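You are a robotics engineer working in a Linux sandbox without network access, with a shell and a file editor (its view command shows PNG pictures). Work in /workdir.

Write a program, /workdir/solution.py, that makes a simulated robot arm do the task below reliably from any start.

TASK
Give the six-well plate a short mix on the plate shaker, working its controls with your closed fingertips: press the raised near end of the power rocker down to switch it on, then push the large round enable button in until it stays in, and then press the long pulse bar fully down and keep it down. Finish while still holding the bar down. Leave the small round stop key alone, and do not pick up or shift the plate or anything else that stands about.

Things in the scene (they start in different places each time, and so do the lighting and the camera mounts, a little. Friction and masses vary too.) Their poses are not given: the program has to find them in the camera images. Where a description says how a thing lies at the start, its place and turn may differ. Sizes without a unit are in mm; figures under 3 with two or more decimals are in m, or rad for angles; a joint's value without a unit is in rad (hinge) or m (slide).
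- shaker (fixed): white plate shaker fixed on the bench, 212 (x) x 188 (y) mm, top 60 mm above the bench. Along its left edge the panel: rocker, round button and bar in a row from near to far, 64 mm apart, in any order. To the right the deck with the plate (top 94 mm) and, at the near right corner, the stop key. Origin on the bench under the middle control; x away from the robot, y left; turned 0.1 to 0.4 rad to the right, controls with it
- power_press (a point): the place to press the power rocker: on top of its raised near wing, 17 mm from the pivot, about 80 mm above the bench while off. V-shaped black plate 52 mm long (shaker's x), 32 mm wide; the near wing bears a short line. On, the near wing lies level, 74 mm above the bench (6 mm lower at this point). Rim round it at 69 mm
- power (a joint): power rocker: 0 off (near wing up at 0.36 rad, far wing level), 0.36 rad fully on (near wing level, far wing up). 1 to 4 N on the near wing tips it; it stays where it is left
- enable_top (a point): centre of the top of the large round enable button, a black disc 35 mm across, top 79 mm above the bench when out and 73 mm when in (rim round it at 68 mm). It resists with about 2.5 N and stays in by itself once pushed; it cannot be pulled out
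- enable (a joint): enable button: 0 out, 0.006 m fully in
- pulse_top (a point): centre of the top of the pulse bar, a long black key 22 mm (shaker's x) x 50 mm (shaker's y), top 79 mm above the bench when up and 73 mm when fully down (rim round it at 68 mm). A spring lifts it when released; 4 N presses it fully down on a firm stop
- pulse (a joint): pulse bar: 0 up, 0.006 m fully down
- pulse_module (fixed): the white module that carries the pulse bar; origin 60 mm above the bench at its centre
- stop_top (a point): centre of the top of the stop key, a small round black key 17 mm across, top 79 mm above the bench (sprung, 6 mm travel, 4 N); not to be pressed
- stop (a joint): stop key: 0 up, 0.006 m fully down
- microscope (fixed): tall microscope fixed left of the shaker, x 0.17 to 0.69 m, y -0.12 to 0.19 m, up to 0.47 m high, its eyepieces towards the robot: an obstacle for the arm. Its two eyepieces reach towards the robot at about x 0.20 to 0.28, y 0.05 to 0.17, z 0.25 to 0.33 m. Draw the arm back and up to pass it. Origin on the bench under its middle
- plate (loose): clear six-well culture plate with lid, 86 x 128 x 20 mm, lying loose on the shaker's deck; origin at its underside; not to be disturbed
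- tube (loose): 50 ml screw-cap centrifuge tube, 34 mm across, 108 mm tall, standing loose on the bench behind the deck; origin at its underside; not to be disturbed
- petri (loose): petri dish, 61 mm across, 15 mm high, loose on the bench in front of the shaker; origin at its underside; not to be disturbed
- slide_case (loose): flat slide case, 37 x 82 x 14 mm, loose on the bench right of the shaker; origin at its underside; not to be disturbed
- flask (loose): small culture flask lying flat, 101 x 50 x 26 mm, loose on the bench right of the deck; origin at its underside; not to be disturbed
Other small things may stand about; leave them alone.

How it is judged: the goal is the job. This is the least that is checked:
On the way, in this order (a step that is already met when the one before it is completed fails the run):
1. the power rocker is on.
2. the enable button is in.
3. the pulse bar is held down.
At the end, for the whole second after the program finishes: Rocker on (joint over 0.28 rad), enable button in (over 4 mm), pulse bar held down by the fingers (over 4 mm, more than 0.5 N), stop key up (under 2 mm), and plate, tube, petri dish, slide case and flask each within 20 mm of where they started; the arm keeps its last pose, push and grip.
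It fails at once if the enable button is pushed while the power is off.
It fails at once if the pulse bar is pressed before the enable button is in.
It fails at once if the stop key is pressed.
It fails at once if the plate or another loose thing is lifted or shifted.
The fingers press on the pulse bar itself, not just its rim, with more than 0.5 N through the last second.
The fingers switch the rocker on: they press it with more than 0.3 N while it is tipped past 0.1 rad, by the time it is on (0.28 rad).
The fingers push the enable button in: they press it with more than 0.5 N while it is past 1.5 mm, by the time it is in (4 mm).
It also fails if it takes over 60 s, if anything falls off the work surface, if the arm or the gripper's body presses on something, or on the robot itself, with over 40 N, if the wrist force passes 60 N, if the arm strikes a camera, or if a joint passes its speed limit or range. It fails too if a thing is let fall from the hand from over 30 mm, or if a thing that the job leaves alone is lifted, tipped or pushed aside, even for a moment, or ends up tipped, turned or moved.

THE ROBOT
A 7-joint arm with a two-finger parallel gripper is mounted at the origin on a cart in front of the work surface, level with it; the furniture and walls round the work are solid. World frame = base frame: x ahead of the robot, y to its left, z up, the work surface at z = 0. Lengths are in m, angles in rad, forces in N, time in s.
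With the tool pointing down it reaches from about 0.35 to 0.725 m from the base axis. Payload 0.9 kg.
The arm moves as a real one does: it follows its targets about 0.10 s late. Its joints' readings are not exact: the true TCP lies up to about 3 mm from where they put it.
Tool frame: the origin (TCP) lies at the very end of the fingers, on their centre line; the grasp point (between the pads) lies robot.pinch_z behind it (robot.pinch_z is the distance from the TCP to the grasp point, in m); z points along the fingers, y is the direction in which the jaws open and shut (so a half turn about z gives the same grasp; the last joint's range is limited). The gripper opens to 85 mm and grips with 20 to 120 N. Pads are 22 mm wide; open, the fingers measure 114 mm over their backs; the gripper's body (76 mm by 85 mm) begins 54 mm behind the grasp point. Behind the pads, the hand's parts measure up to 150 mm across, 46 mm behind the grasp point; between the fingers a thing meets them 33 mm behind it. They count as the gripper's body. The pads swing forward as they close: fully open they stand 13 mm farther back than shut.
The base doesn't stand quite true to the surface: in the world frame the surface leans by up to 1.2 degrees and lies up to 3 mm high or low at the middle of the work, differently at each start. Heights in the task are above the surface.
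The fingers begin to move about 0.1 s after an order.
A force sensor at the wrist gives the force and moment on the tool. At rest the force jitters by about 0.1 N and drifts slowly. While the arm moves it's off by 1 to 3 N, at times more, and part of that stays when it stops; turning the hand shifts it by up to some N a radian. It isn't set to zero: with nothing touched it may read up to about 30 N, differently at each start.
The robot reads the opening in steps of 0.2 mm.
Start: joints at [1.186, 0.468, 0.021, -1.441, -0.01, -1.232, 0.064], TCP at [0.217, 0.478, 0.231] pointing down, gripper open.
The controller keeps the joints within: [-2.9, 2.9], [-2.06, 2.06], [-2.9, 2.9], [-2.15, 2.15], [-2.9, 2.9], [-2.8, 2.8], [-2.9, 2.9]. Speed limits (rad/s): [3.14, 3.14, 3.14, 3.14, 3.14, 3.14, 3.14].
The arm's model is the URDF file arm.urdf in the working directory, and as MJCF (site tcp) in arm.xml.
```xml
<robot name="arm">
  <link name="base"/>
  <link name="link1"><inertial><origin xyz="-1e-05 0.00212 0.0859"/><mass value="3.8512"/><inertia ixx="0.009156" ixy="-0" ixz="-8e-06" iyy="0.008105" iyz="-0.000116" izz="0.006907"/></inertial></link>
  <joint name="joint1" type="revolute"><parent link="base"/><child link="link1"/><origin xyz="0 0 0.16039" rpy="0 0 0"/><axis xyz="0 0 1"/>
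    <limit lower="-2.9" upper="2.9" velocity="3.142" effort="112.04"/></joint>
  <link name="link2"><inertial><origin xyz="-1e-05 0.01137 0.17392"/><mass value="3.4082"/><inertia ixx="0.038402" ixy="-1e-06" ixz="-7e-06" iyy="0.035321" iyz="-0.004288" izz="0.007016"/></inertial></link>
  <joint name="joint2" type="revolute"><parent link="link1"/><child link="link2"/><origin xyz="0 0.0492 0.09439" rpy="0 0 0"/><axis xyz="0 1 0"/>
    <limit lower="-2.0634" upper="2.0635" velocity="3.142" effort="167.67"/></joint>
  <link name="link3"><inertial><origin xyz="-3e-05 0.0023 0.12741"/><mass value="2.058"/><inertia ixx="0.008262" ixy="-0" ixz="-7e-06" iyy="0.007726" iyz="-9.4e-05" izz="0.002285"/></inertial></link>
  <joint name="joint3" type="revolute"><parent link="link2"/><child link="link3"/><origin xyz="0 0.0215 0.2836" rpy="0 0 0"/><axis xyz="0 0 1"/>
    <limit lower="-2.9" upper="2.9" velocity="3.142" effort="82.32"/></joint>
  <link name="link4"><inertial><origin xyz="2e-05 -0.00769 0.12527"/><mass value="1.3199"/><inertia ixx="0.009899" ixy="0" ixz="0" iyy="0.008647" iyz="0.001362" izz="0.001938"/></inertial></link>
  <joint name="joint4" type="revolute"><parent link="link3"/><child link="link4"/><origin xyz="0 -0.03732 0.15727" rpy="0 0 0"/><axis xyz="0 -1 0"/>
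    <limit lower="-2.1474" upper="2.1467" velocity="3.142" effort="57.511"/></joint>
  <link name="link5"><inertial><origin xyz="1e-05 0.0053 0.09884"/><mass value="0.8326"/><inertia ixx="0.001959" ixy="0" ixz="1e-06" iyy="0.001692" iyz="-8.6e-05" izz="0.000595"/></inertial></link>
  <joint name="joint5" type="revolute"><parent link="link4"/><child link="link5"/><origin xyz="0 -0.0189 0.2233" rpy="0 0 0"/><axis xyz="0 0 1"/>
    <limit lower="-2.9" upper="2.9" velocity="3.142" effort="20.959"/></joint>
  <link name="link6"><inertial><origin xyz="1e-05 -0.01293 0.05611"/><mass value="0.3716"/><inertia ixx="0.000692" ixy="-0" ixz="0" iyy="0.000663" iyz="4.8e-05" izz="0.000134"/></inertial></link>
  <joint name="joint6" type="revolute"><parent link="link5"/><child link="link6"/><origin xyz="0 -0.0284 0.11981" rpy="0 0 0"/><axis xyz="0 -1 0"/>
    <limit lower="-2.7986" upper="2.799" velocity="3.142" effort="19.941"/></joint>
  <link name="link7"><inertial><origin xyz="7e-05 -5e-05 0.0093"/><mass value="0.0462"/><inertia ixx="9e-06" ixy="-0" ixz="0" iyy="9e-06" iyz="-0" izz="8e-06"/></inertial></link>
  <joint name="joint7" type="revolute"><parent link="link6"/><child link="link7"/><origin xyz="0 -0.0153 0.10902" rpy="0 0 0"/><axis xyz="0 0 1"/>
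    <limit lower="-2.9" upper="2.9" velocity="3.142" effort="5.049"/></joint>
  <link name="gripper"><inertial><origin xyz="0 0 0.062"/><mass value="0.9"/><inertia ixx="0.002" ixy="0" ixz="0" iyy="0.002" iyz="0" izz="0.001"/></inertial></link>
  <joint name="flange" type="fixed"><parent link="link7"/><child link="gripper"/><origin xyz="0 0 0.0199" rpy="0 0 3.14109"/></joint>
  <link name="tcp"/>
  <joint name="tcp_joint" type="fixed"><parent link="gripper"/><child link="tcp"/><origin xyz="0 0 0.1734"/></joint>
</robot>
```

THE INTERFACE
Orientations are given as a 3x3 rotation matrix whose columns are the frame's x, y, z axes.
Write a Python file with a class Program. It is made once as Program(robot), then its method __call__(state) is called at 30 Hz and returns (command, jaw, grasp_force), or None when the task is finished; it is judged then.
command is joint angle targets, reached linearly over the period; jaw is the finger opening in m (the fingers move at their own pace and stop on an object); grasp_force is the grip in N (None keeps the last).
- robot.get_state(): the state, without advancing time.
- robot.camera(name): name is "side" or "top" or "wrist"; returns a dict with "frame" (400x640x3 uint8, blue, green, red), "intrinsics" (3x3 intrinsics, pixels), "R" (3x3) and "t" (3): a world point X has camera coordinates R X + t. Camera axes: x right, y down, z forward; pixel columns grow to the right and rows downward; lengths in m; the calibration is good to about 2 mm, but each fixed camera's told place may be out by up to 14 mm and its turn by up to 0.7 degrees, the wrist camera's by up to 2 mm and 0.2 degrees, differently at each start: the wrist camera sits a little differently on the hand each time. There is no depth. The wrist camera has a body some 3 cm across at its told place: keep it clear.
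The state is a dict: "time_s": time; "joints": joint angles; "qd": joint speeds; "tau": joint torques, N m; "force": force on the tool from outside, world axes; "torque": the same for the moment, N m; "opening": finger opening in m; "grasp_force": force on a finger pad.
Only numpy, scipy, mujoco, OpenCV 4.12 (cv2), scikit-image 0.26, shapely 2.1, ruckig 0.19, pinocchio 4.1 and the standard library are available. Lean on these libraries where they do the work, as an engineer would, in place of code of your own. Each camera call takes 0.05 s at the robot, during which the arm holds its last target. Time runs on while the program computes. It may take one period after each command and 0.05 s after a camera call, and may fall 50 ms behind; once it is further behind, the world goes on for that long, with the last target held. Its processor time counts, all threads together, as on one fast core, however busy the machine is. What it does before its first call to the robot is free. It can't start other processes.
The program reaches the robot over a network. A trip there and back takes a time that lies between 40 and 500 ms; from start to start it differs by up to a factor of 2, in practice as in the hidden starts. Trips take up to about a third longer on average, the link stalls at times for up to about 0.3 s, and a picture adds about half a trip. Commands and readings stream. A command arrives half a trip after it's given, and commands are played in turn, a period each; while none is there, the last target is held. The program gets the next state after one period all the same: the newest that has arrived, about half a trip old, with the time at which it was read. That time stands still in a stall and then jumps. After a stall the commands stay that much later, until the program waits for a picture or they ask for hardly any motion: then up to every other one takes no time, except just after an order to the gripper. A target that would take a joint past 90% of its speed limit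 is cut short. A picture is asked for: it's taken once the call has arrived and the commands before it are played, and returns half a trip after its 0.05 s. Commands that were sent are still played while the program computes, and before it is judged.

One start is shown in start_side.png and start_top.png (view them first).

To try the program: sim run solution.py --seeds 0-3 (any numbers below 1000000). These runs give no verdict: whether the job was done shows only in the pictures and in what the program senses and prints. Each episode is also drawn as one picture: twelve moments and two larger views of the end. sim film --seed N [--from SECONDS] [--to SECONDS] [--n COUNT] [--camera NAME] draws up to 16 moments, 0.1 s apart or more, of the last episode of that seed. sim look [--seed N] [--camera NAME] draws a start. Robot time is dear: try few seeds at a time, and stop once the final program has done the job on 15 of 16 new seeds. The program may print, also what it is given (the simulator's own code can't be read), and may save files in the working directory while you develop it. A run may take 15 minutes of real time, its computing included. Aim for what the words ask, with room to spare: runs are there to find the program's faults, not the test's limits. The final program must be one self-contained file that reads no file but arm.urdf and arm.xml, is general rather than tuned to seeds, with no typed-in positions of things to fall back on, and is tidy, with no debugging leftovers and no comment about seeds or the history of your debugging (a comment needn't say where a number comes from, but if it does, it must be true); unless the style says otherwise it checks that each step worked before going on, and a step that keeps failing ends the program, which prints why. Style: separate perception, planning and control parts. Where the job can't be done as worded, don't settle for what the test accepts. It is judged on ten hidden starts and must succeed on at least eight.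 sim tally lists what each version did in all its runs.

View /workdir/start_side.png

View /workdir/start_top.png

```bash
cd /workdir; ls -la; cat arm.xml; sim --help; nproc; python -V
```

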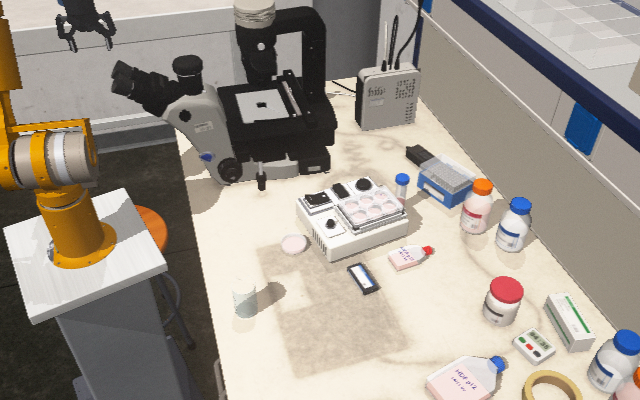

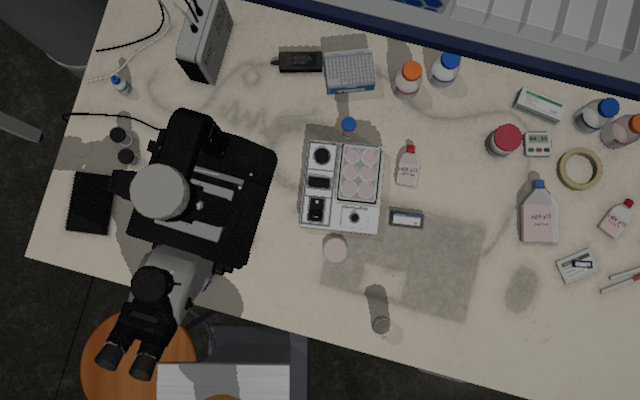

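```text
total 792
drwxr-xr-x  3 agent agent   4096 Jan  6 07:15 .
drwxr-xr-x 23 root  root    4096 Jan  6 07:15 ..
-rw-r--r--  1 agent agent   3454 Jan  1  1970 arm.urdf
-rw-r--r--  1 agent agent   2388 Jan  1  1970 arm.xml
drwxr-xr-x  2 agent agent   4096 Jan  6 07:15 pics
-rw-r--r--  1 agent agent 426910 Jan  1  1970 start_side.png
-rw-r--r--  1 agent agent 360308 Jan  1  1970 start_top.png
<mujoco model="arm">
  <compiler angle="radian" eulerseq="XYZ"/>
  <worldbody>
    <body name="link1" pos="0 0 0.16039" euler="0 0 0">
      <joint name="joint1" axis="0 0 1" range="-2.9 2.9" armature="2.5"/>
      <inertial pos="-1e-05 0.00212 0.0859" mass="3.8512" fullinertia="0.009156 0.008105 0.006907 -0 -8e-06 -0.000116"/>
      <body name="link2" pos="0 0.0492 0.09439" euler="0 0 0">
        <joint name="joint2" axis="0 1 0" range="-2.0634 2.0635" armature="4.19"/>
        <inertial pos="-1e-05 0.01137 0.17392" mass="3.4082" fullinertia="0.038402 0.035321 0.007016 -1e-06 -7e-06 -0.004288"/>
        <body name="link3" pos="0 0.0215 0.2836" euler="0 0 0">
          <joint name="joint3" axis="0 0 1" range="-2.9 2.9" armature="1.5"/>
          <inertial pos="-3e-05 0.0023 0.12741" mass="2.058" fullinertia="0.008262 0.007726 0.002285 -0 -7e-06 -9.4e-05"/>
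          <body name="link4" pos="0 -0.03732 0.15727" euler="0 0 0">
            <joint name="joint4" axis="0 -1 0" range="-2.1474 2.1467" armature="0.87"/>
            <inertial pos="2e-05 -0.00769 0.12527" mass="1.3199" fullinertia="0.009899 0.008647 0.001938 0 0 0.001362"/>
            <body name="link5" pos="0 -0.0189 0.2233" euler="0 0 0">
              <joint name="joint5" axis="0 0 1" range="-2.9 2.9" armature="0.167"/>
              <inertial pos="1e-05 0.0053 0.09884" mass="0.8326" fullinertia="0.001959 0.001692 0.000595 0 1e-06 -8.6e-05"/>
              <body name="link6" pos="0 -0.0284 0.11981" euler="0 0 0">
                <joint name="joint6" axis="0 -1 0" range="-2.7986 2.799" armature="0.165"/>
                <inertial pos="1e-05 -0.01293 0.05611" mass="0.3716" fullinertia="0.000692 0.000663 0.000134 -0 0 4.8e-05"/>
                <body name="link7" pos="0 -0.0153 0.10902" euler="0 0 0">
                  <joint name="joint7" axis="0 0 1" range="-2.9 2.9" armature="0.00859"/>
                  <inertial pos="7e-05 -5e-05 0.0093" mass="0.0462" fullinertia="9e-06 9e-06 8e-06 -0 0 -0"/>
                  <body name="gripper" pos="0 0 0.0199" euler="0 0 3.14109">
                    <inertial pos="0 0 0.062" mass="0.9" diaginertia="0.002 0.002 0.001"/>
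                    <site name="tcp" pos="0 0 0.1734"/>
                  </body>
                </body>
              </body>
            </body>
          </body>
        </body>
      </body>
    </body>
  </worldbody>
</mujoco>usage: sim [-h] {run,look,film,tally} ...

positional arguments:
  {run,look,film,tally}

options:
  -h, --help            show this help message and exit
4
Python 3.13.15
```

```bash
cd /workdir; sim run --help; sim look --help; sim film --help; sim tally; ls pics; sim look --seed 1 --camera wrist; sim look --seed 1
```

```text
usage: sim run [-h] [--seeds SEEDS] [--film] program

positional arguments:
  program

options:
  -h, --help     show this help message and exit
  --seeds SEEDS
  --film
usage: sim look [-h] [--seed SEED] [--camera CAMERA]

options:
  -h, --help       show this help message and exit
  --seed SEED
  --camera CAMERA
usage: sim film [-h] [--seed SEED] [--from START] [--to STOP] [--n N]
                [--camera CAMERA]

options:
  -h, --help       show this help message and exit
  --seed SEED
  --from START
  --to STOP
  --n N
  --camera CAMERA
no runs yet
picture: /workdir/pics/look_1.png
picture: /workdir/pics/look_2.png
```

View /workdir/pics/look_1.png

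View /workdir/pics/look_2.png

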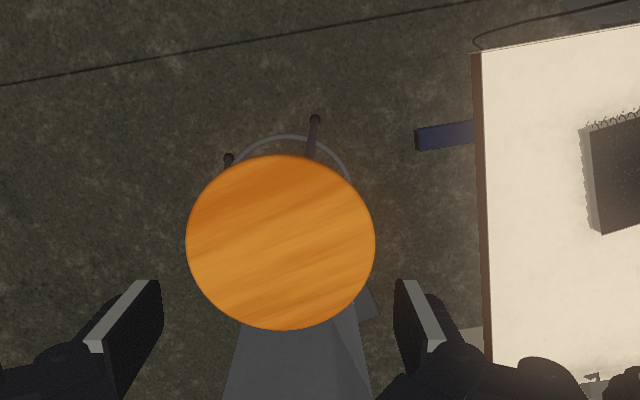

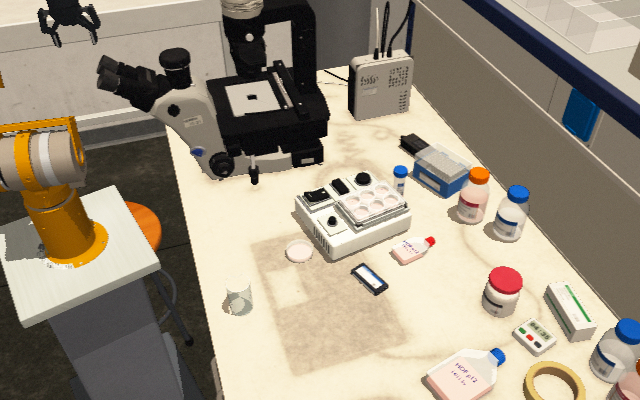

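```bash
cd /workdir; mkdir -p dev; cat > dev/grab.py <<'E'
import numpy as np, pickle, time
class Program:
    def __init__(s, robot):
        s.r=robot; s.n=0
        print([a for a in dir(robot) if not a.startswith('_')], robot.pinch_z)
    def __call__(s, st):
        s.n+=1
        if s.n==1:
            print(st)
            d={'state':st}
            for c in ('top','side','wrist'):
                d[c]=s.r.camera(c); print(c, {k:v for k,v in d[c].items() if k!='frame'}, s.r.get_state()['time_s'])
            pickle.dump(d,open('dev/grab.pkl','wb'))
        if s.n>5: return None
        print(st['time_s'])
        return st['joints'],0.085,None
E
sim run dev/grab.py --seeds 0
for s in 1 2 3 4 5 6 7 8 9 10 11 12; do sim look --seed $s --camera top; done
```

```text
seed 0: ran (1.98 s)
  peaks (forces smoothed over 0.04 s; joint_speed as a share of its limit): {'wrist_N': 0.02, 'joint_speed': 0.0}
  printed:
    ['MotionError', 'camera', 'get_state', 'pinch_z'] 0.0187
    {'time_s': 0.0, 'joints': array([ 1.18639845,  0.46905269,  0.02056812, -1.44210917, -0.00968495,
           -1.23200393,  0.06440784]), 'qd': array([-0.00355295, -0.00142097, -0.00295643,  0.00028299,  0.00154868,
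            0.00527694,  0.00075321]), 'tau': array([-6.97480157e-02, -2.15785111e+01, -9.88805487e-01,  8.17581571e+00,
           -4.95148451e-01, -2.77869262e-02,  4.74130263e-03]), 'force': array([  7.00367352,  13.37453471, -22.39682535]), 'torque': array([ 0.31676894, -0.40580987, -0.14658141]), 'grasp_force': 0.0, 'opening': 0.085459}
    top {'intrinsics': array([[572.38096513,   0.        , 317.05321147],
           [  0.        , 572.38096513, 200.01333148],
           [  0.        ,   0.        ,   1.        ]]), 'R': array([[-0.00303298, -0.99994676, -0.00986255],
           [-0.99399363,  0.00409357, -0.1093614 ],
           [ 0.10939595,  0.00947162, -0.99395312]]), 't': array([-0.21626194,  0.55516765,  1.33828819])} 0.125
    side {'intrinsics': array([[564.90274692,   0.        , 321.22779441],
           [  0.        , 564.90274692, 199.49977579],
           [  0.        ,   0.        ,   1.        ]]), 'R': array([[ 0.82737843, -0.56073193, -0.03200994],
           [-0.37858882, -0.51470681, -0.7692512 ],
           [ 0.41486797,  0.64858046, -0.63814415]]), 't': array([-0.56681069,  0.12903891,  1.29936917])} 0.2667
    wrist {'intrinsics': array([[398.81522119,   0.        , 314.61343987],
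           [  0.        , 398.81522119, 203.28729279],
           [  0.        ,   0.        ,   1.        ]]), 'R': array([[ 9.10323866e-01, -4.13896636e-01, -1.81270857e-04],
           [-3.93978403e-01, -8.66649784e-01,  3.06103202e-01],
           [-1.26852184e-01, -2.78581633e-01, -9.51998318e-01]]), 't': array([-0.01265265,  0.46067232,  0.54008414])} 0.4417
    0.0
    0.4833
    0.5167
    0.5417
    0.575
seed 0 drawn, picture: /workdir/pics/film_1_0.png
1 run
picture: /workdir/pics/look_3.png
picture: /workdir/pics/look_4.png
picture: /workdir/pics/look_5.png
picture: /workdir/pics/look_6.png
picture: /workdir/pics/look_7.png
picture: /workdir/pics/look_8.png
picture: /workdir/pics/look_9.png
picture: /workdir/pics/look_10.png
picture: /workdir/pics/look_11.png
picture: /workdir/pics/look_12.png
picture: /workdir/pics/look_13.png
picture: /workdir/pics/look_14.png
```

```bash
cd /workdir; python -c "
import cv2,numpy as np
ims=[cv2.imread(f'pics/look_{i}.png') for i in range(3,15)]
print(ims[0].shape)
c=[cv2.resize(i[80:300,220:440],None,fx=2,fy=2,interpolation=cv2.INTER_CUBIC) for i in ims]
cv2.imwrite('dev/m.png',np.vstack([np.hstack(c[k*4:k*4+4]) for k in range(3)]))
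"
```

View /workdir/dev/m.png

```text
(400, 640, 3)
```

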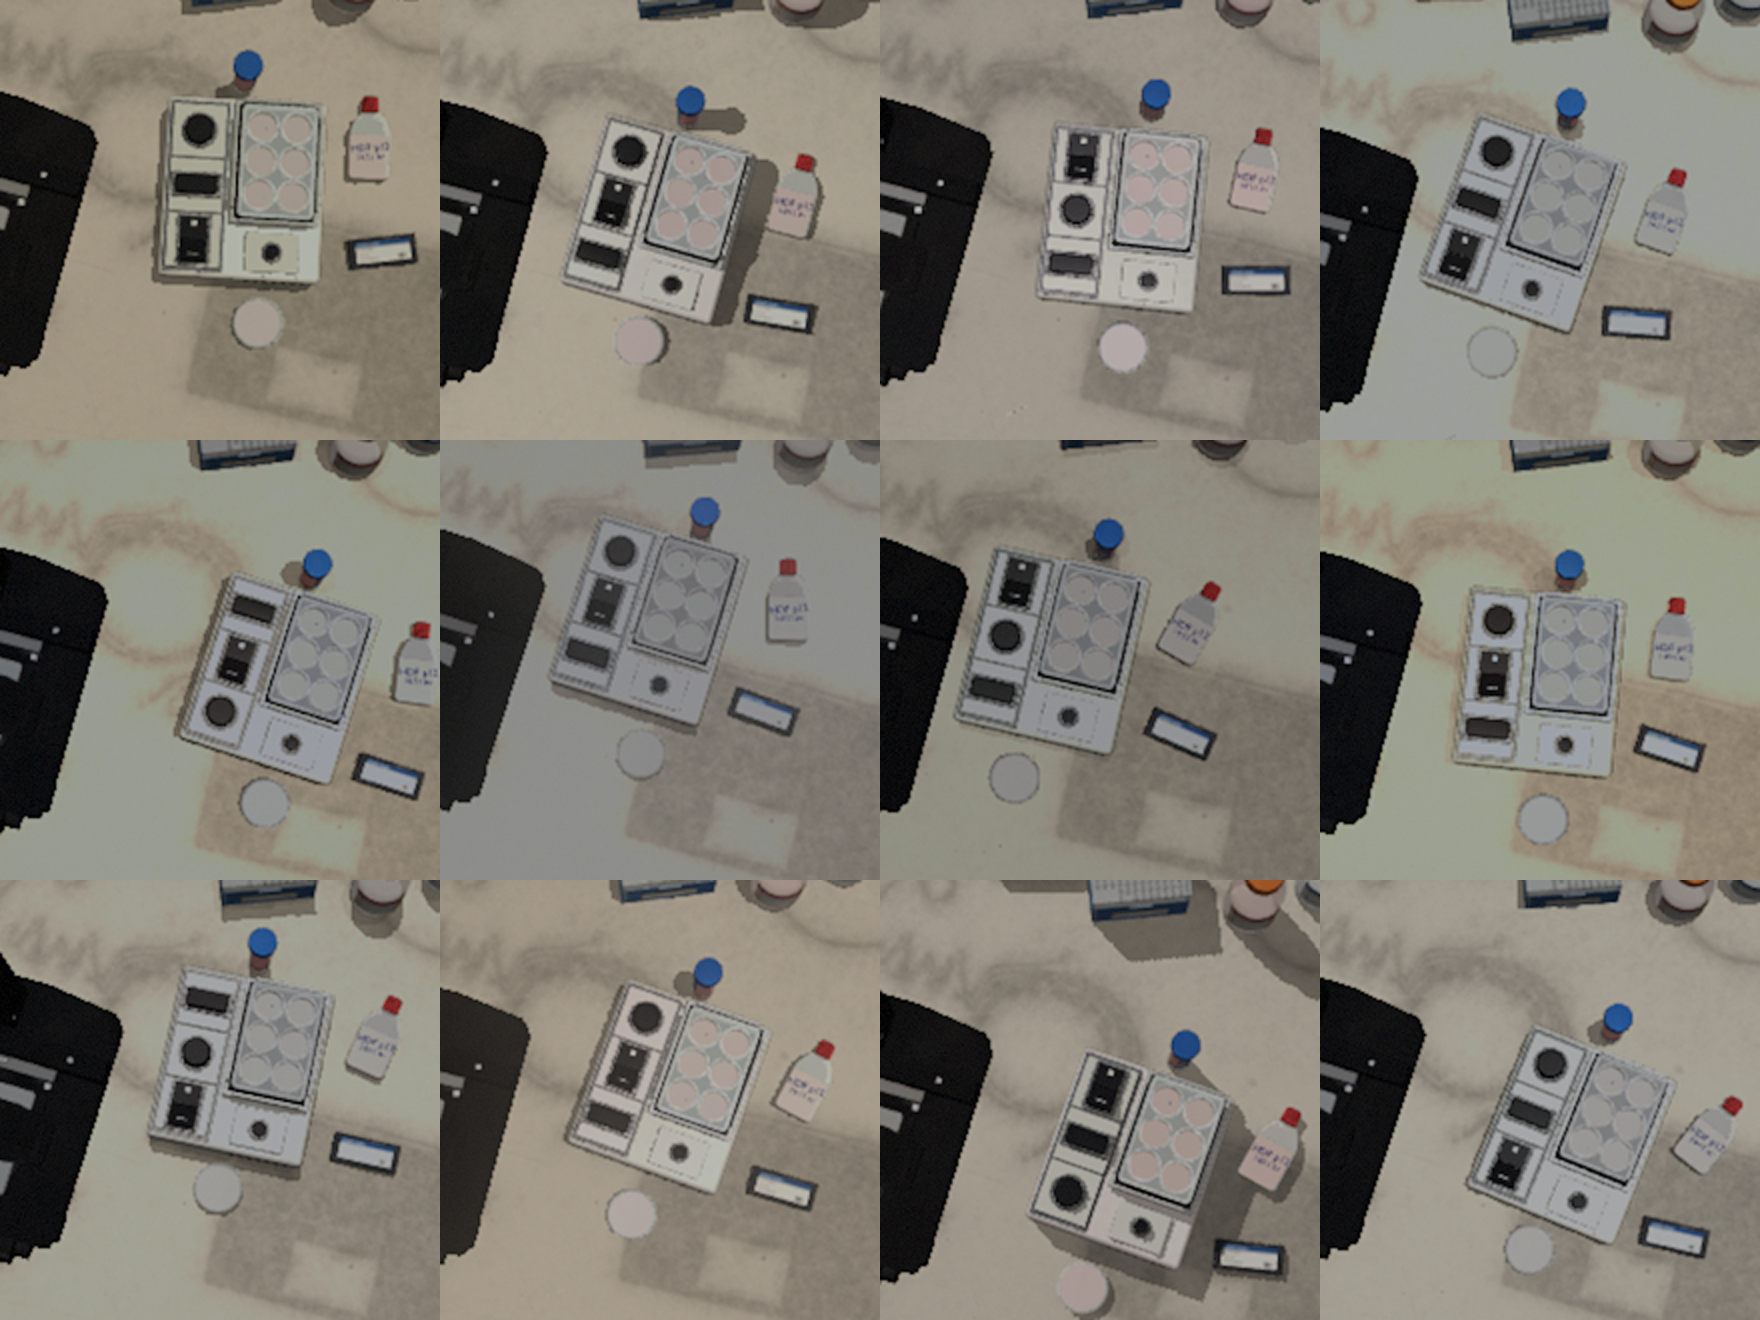

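```bash
cd /workdir; cat > dev/geo.py <<'E'
import numpy as np, pickle, mujoco, cv2
np.set_printoptions(precision=4,suppress=True)
d=pickle.load(open('dev/grab.pkl','rb'))
m=mujoco.MjModel.from_xml_path('arm.xml'); D=mujoco.MjData(m)
D.qpos[:]=d['state']['joints']; mujoco.mj_kinematics(m,D)
p=D.site_xpos[0];R=D.site_xmat[0].reshape(3,3)
print(p,R,D.xpos,sep='\n')
for c in ('top','side','wrist'):
    print(c,-d[c]['R'].T@d[c]['t'])
w=d['wrist'];C=-w['R'].T@w['t']
print('cam in tool',R.T@(C-p),R.T@w['R'].T,sep='\n')
def bp(c,u,v,z):
    c=d[c];C=-c['R'].T@c['t'];r=c['R'].T@np.linalg.solve(c['intrinsics'],[u,v,1]);return C+r*(z-C[2])/r[2]
for n,u,v,z in [('btn',322,155,.079),('bar',319,182,.079),('rock',316,209,.079),('stop',354,217,.079),('mic corner',277,153,.2),('mic corner',277,153,.1),('mic c2',245,265,.2),('lamp',160,192,.47),('eye',142,368,.3),('eye',108,357,.3)]:
    print(n,bp('top',u,v,z))
cv2.imwrite('dev/m.png',np.vstack([cv2.resize(d[c]['frame'],None,fx=2,fy=2,interpolation=cv2.INTER_CUBIC) for c in ('top','side')]))
E
python dev/geo.py
```

View /workdir/dev/m.png

View /workdir/pics/film_1_0.png

```text
[0.2171 0.4776 0.2307]
[[ 0.4139  0.9103 -0.0007]
 [ 0.9103 -0.4139 -0.0013]
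 [-0.0015 -0.0001 -1.    ]]
[[ 0.      0.      0.    ]
 [ 0.      0.      0.1604]
 [-0.0456  0.0185  0.2548]
 [-0.0175  0.1454  0.5078]
 [ 0.044   0.1979  0.6477]
 [ 0.1364  0.3879  0.573 ]
 [ 0.203   0.4834  0.533 ]
 [ 0.2172  0.4779  0.424 ]
 [ 0.2172  0.4778  0.4041]]
top [ 0.4048 -0.2312  1.3888]
side [-0.0212 -1.0942  0.9103]
wrist [0.2615 0.5445 0.3731]
cam in tool
[ 0.079   0.0128 -0.1426]
[[-0.     -0.9525 -0.3047]
 [ 1.      0.     -0.0001]
 [ 0.0001 -0.3047  0.9525]]
btn [ 0.654  -0.2305  0.079 ]
bar [ 0.5908 -0.2233  0.079 ]
rock [ 0.5282 -0.2162  0.079 ]
stop [ 0.5094 -0.3033  0.079 ]
mic corner [ 0.6358 -0.1357  0.2   ]
mic corner [ 0.6552 -0.1276  0.1   ]
mic c2 [ 0.4011 -0.0706  0.2   ]
lamp [0.52   0.0322 0.47  ]
eye [0.2117 0.1056 0.3   ]
eye [0.2318 0.1698 0.3   ]
```

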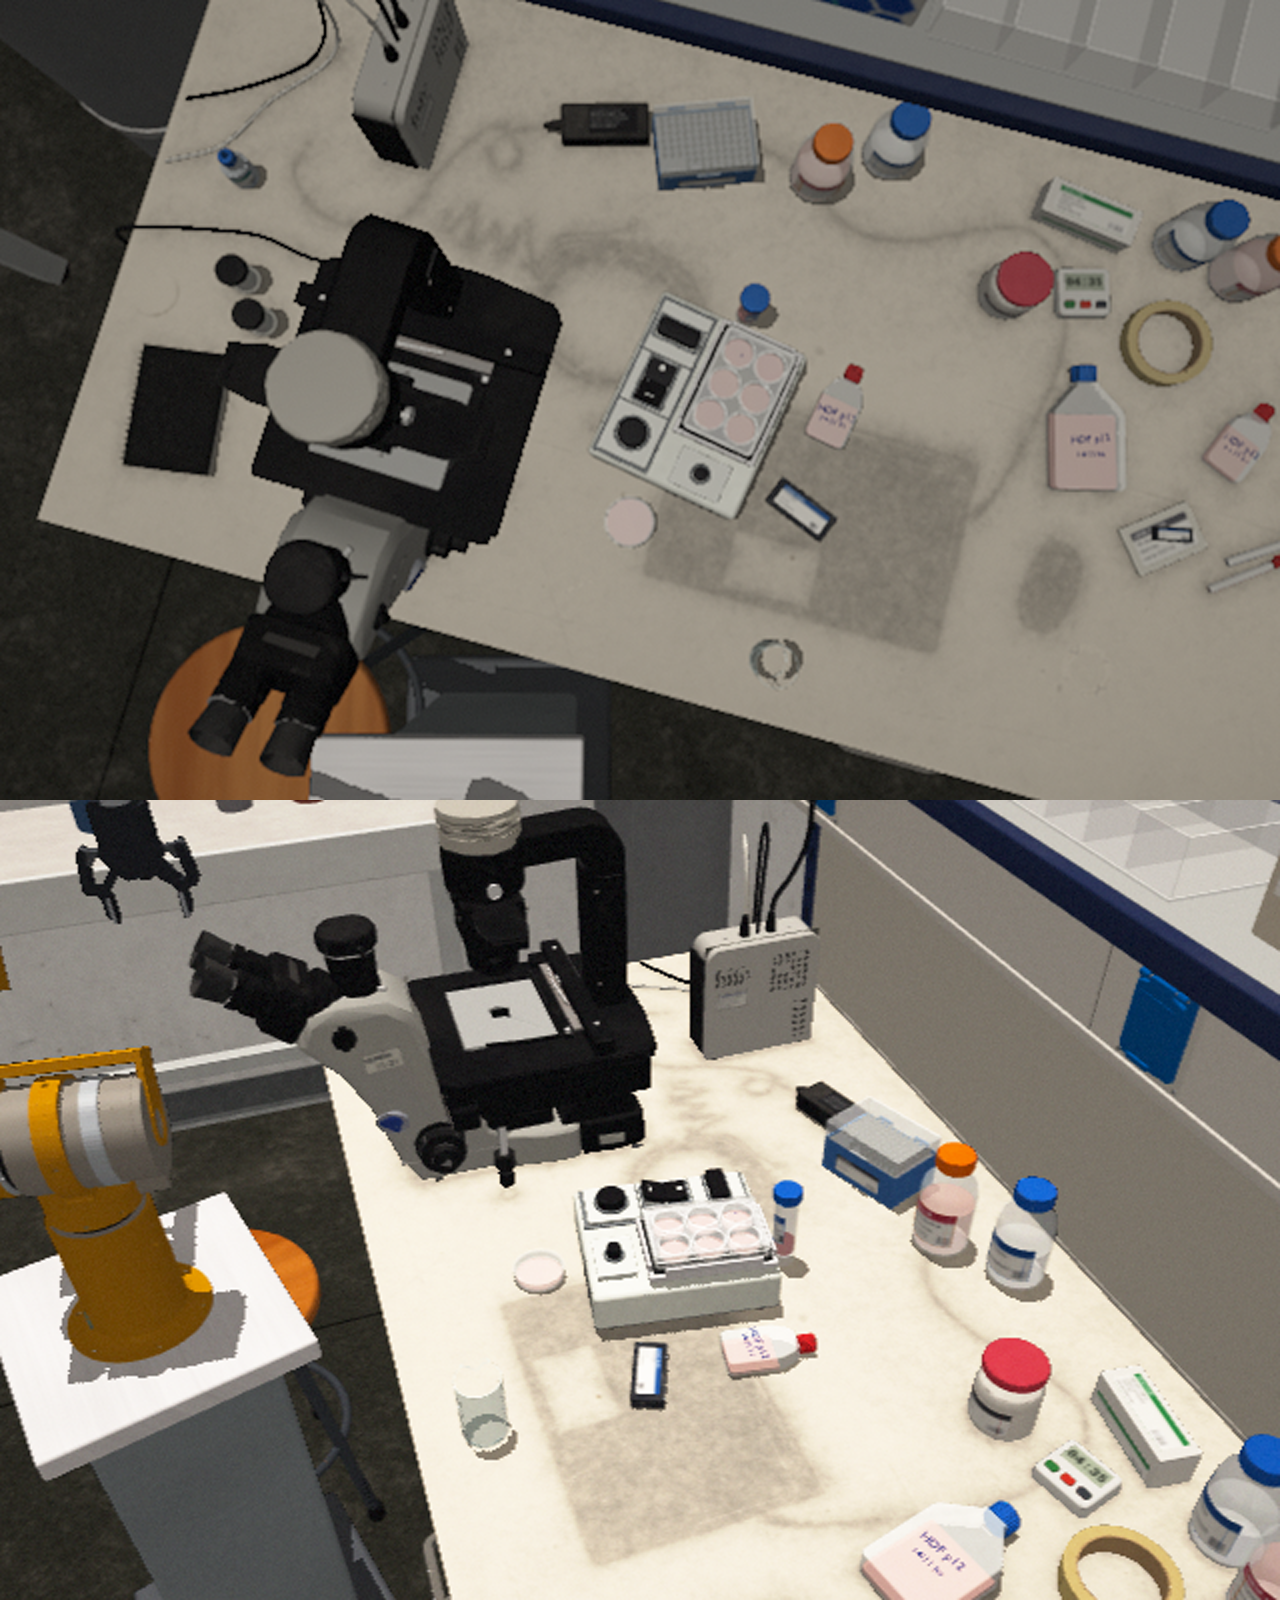

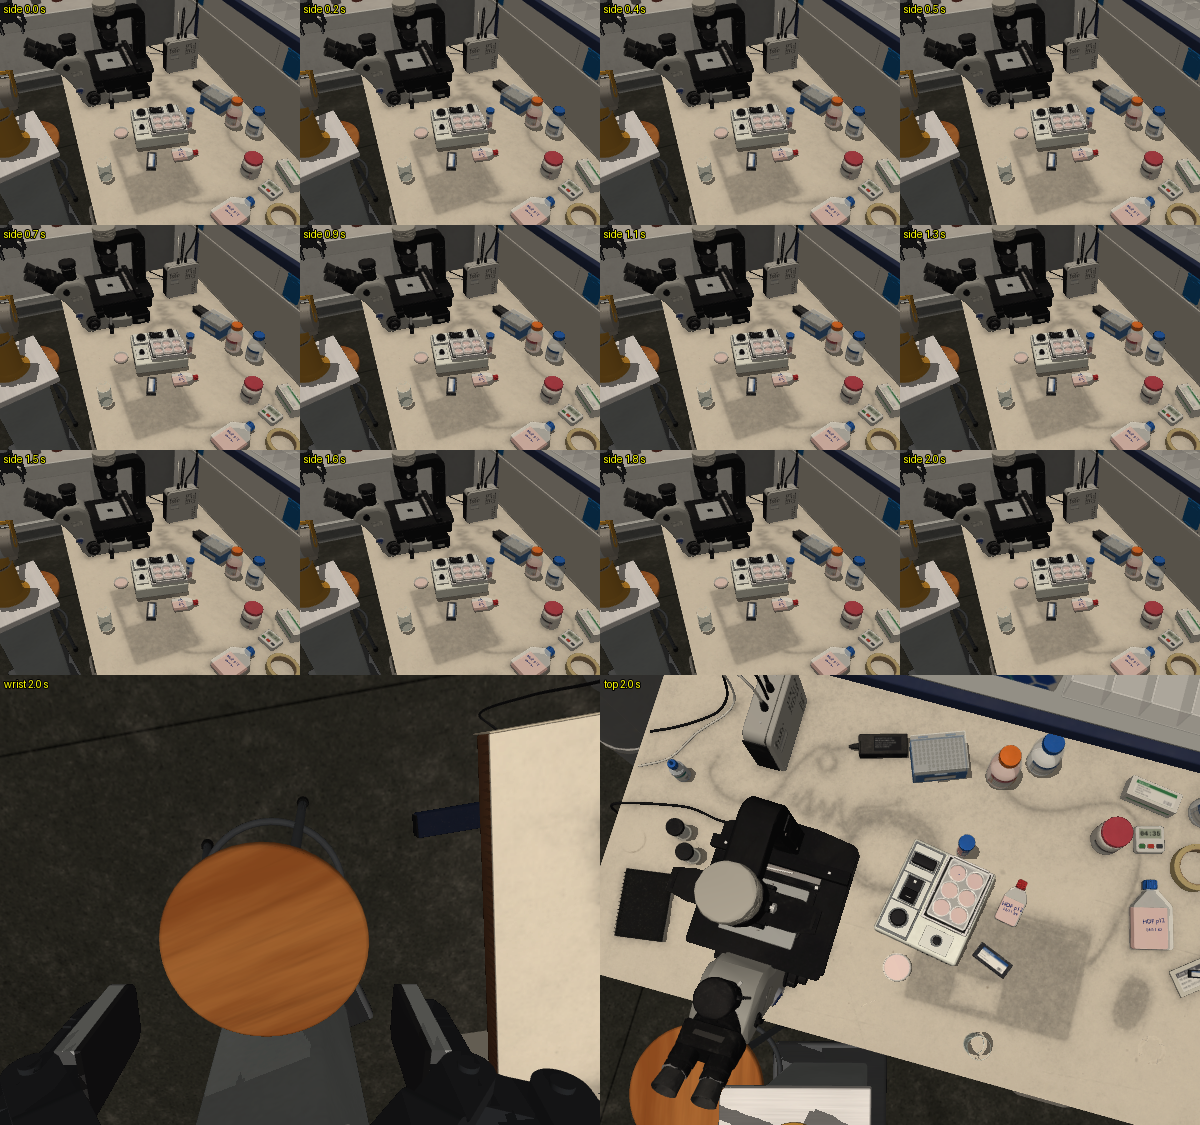

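```bash
cd /workdir; cat > dev/base.py <<'E'
import itertools
from dataclasses import dataclass
import cv2, mujoco, numpy as np, ruckig
from scipy.spatial.transform import Rotation
cv2.setNumThreads(1)
DT=1/30
PITCH=0.064
KEY_TOP=0.079
SIZES={'rocker':(0.050,0.032),'button':(0.035,0.035),'bar':(0.022,0.050)}

class View:
    def __init__(s,shot):
        s.grey=shot['frame'].max(axis=2).astype(np.float32)
        s.K,s.R,s.t=(np.asarray(shot[k],float) for k in ('intrinsics','R','t'))
        s.centre=-s.R.T@s.t
    def project(s,P):
        p=(P@s.R.T+s.t)@s.K.T
        return p[...,:2]/p[...,2:]
    def plan(s,corner,shape,step,z):
        A=np.array([[0,step,corner[0]],[step,0,corner[1]],[0,0,z]])
        H=s.K@(s.R@A+np.outer(s.t,[0,0,1]))
        return cv2.warpPerspective(s.grey,H,shape[::-1],flags=cv2.INTER_LINEAR|cv2.WARP_INVERSE_MAP)

def disc(d): return cv2.getStructuringElement(cv2.MORPH_ELLIPSE,(d,d))
def dark_patches(view,corner,size,level):
    step=0.0015
    img=view.plan(corner,(int(size[0]/step),int(size[1]/step)),step,KEY_TOP-0.004)
    white=cv2.morphologyEx(cv2.GaussianBlur(img,(0,0),1.5),cv2.MORPH_CLOSE,np.ones((41,41),np.uint8))
    m=(img<level*white).astype(np.uint8)
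    m=cv2.morphologyEx(m,cv2.MORPH_OPEN,disc(3))
    cs,_=cv2.findContours(m,cv2.RETR_LIST,cv2.CHAIN_APPROX_SIMPLE)
    return m
E
cat > dev/t1.py <<'E'
import sys; sys.path.insert(0,'dev')
from base import *
import pickle
d=pickle.load(open('dev/grab.pkl','rb'))
out=[]
for i in (4,8,10,13):
    sh=dict(d['top']); sh['frame']=cv2.imread(f'pics/look_{i}.png')
    v=View(sh)
    img=v.plan((0.45,-0.4),(300,300),0.001,0.075)
    out.append(img[::-1,::-1]); print(img.min(),img.max())
cv2.imwrite('dev/m.png',cv2.resize(np.hstack(out),None,fx=1.5,fy=1.5))
E
python dev/t1.py
```

View /workdir/dev/m.png

```text
6.6367188 183.26465
29.660156 148.64844
3.5625 176.9375
2.0 180.21875
[ WARN:0@0.347] global loadsave.cpp:1063 imwrite_ Unsupported depth image for selected encoder is fallbacked to CV_8U.
```

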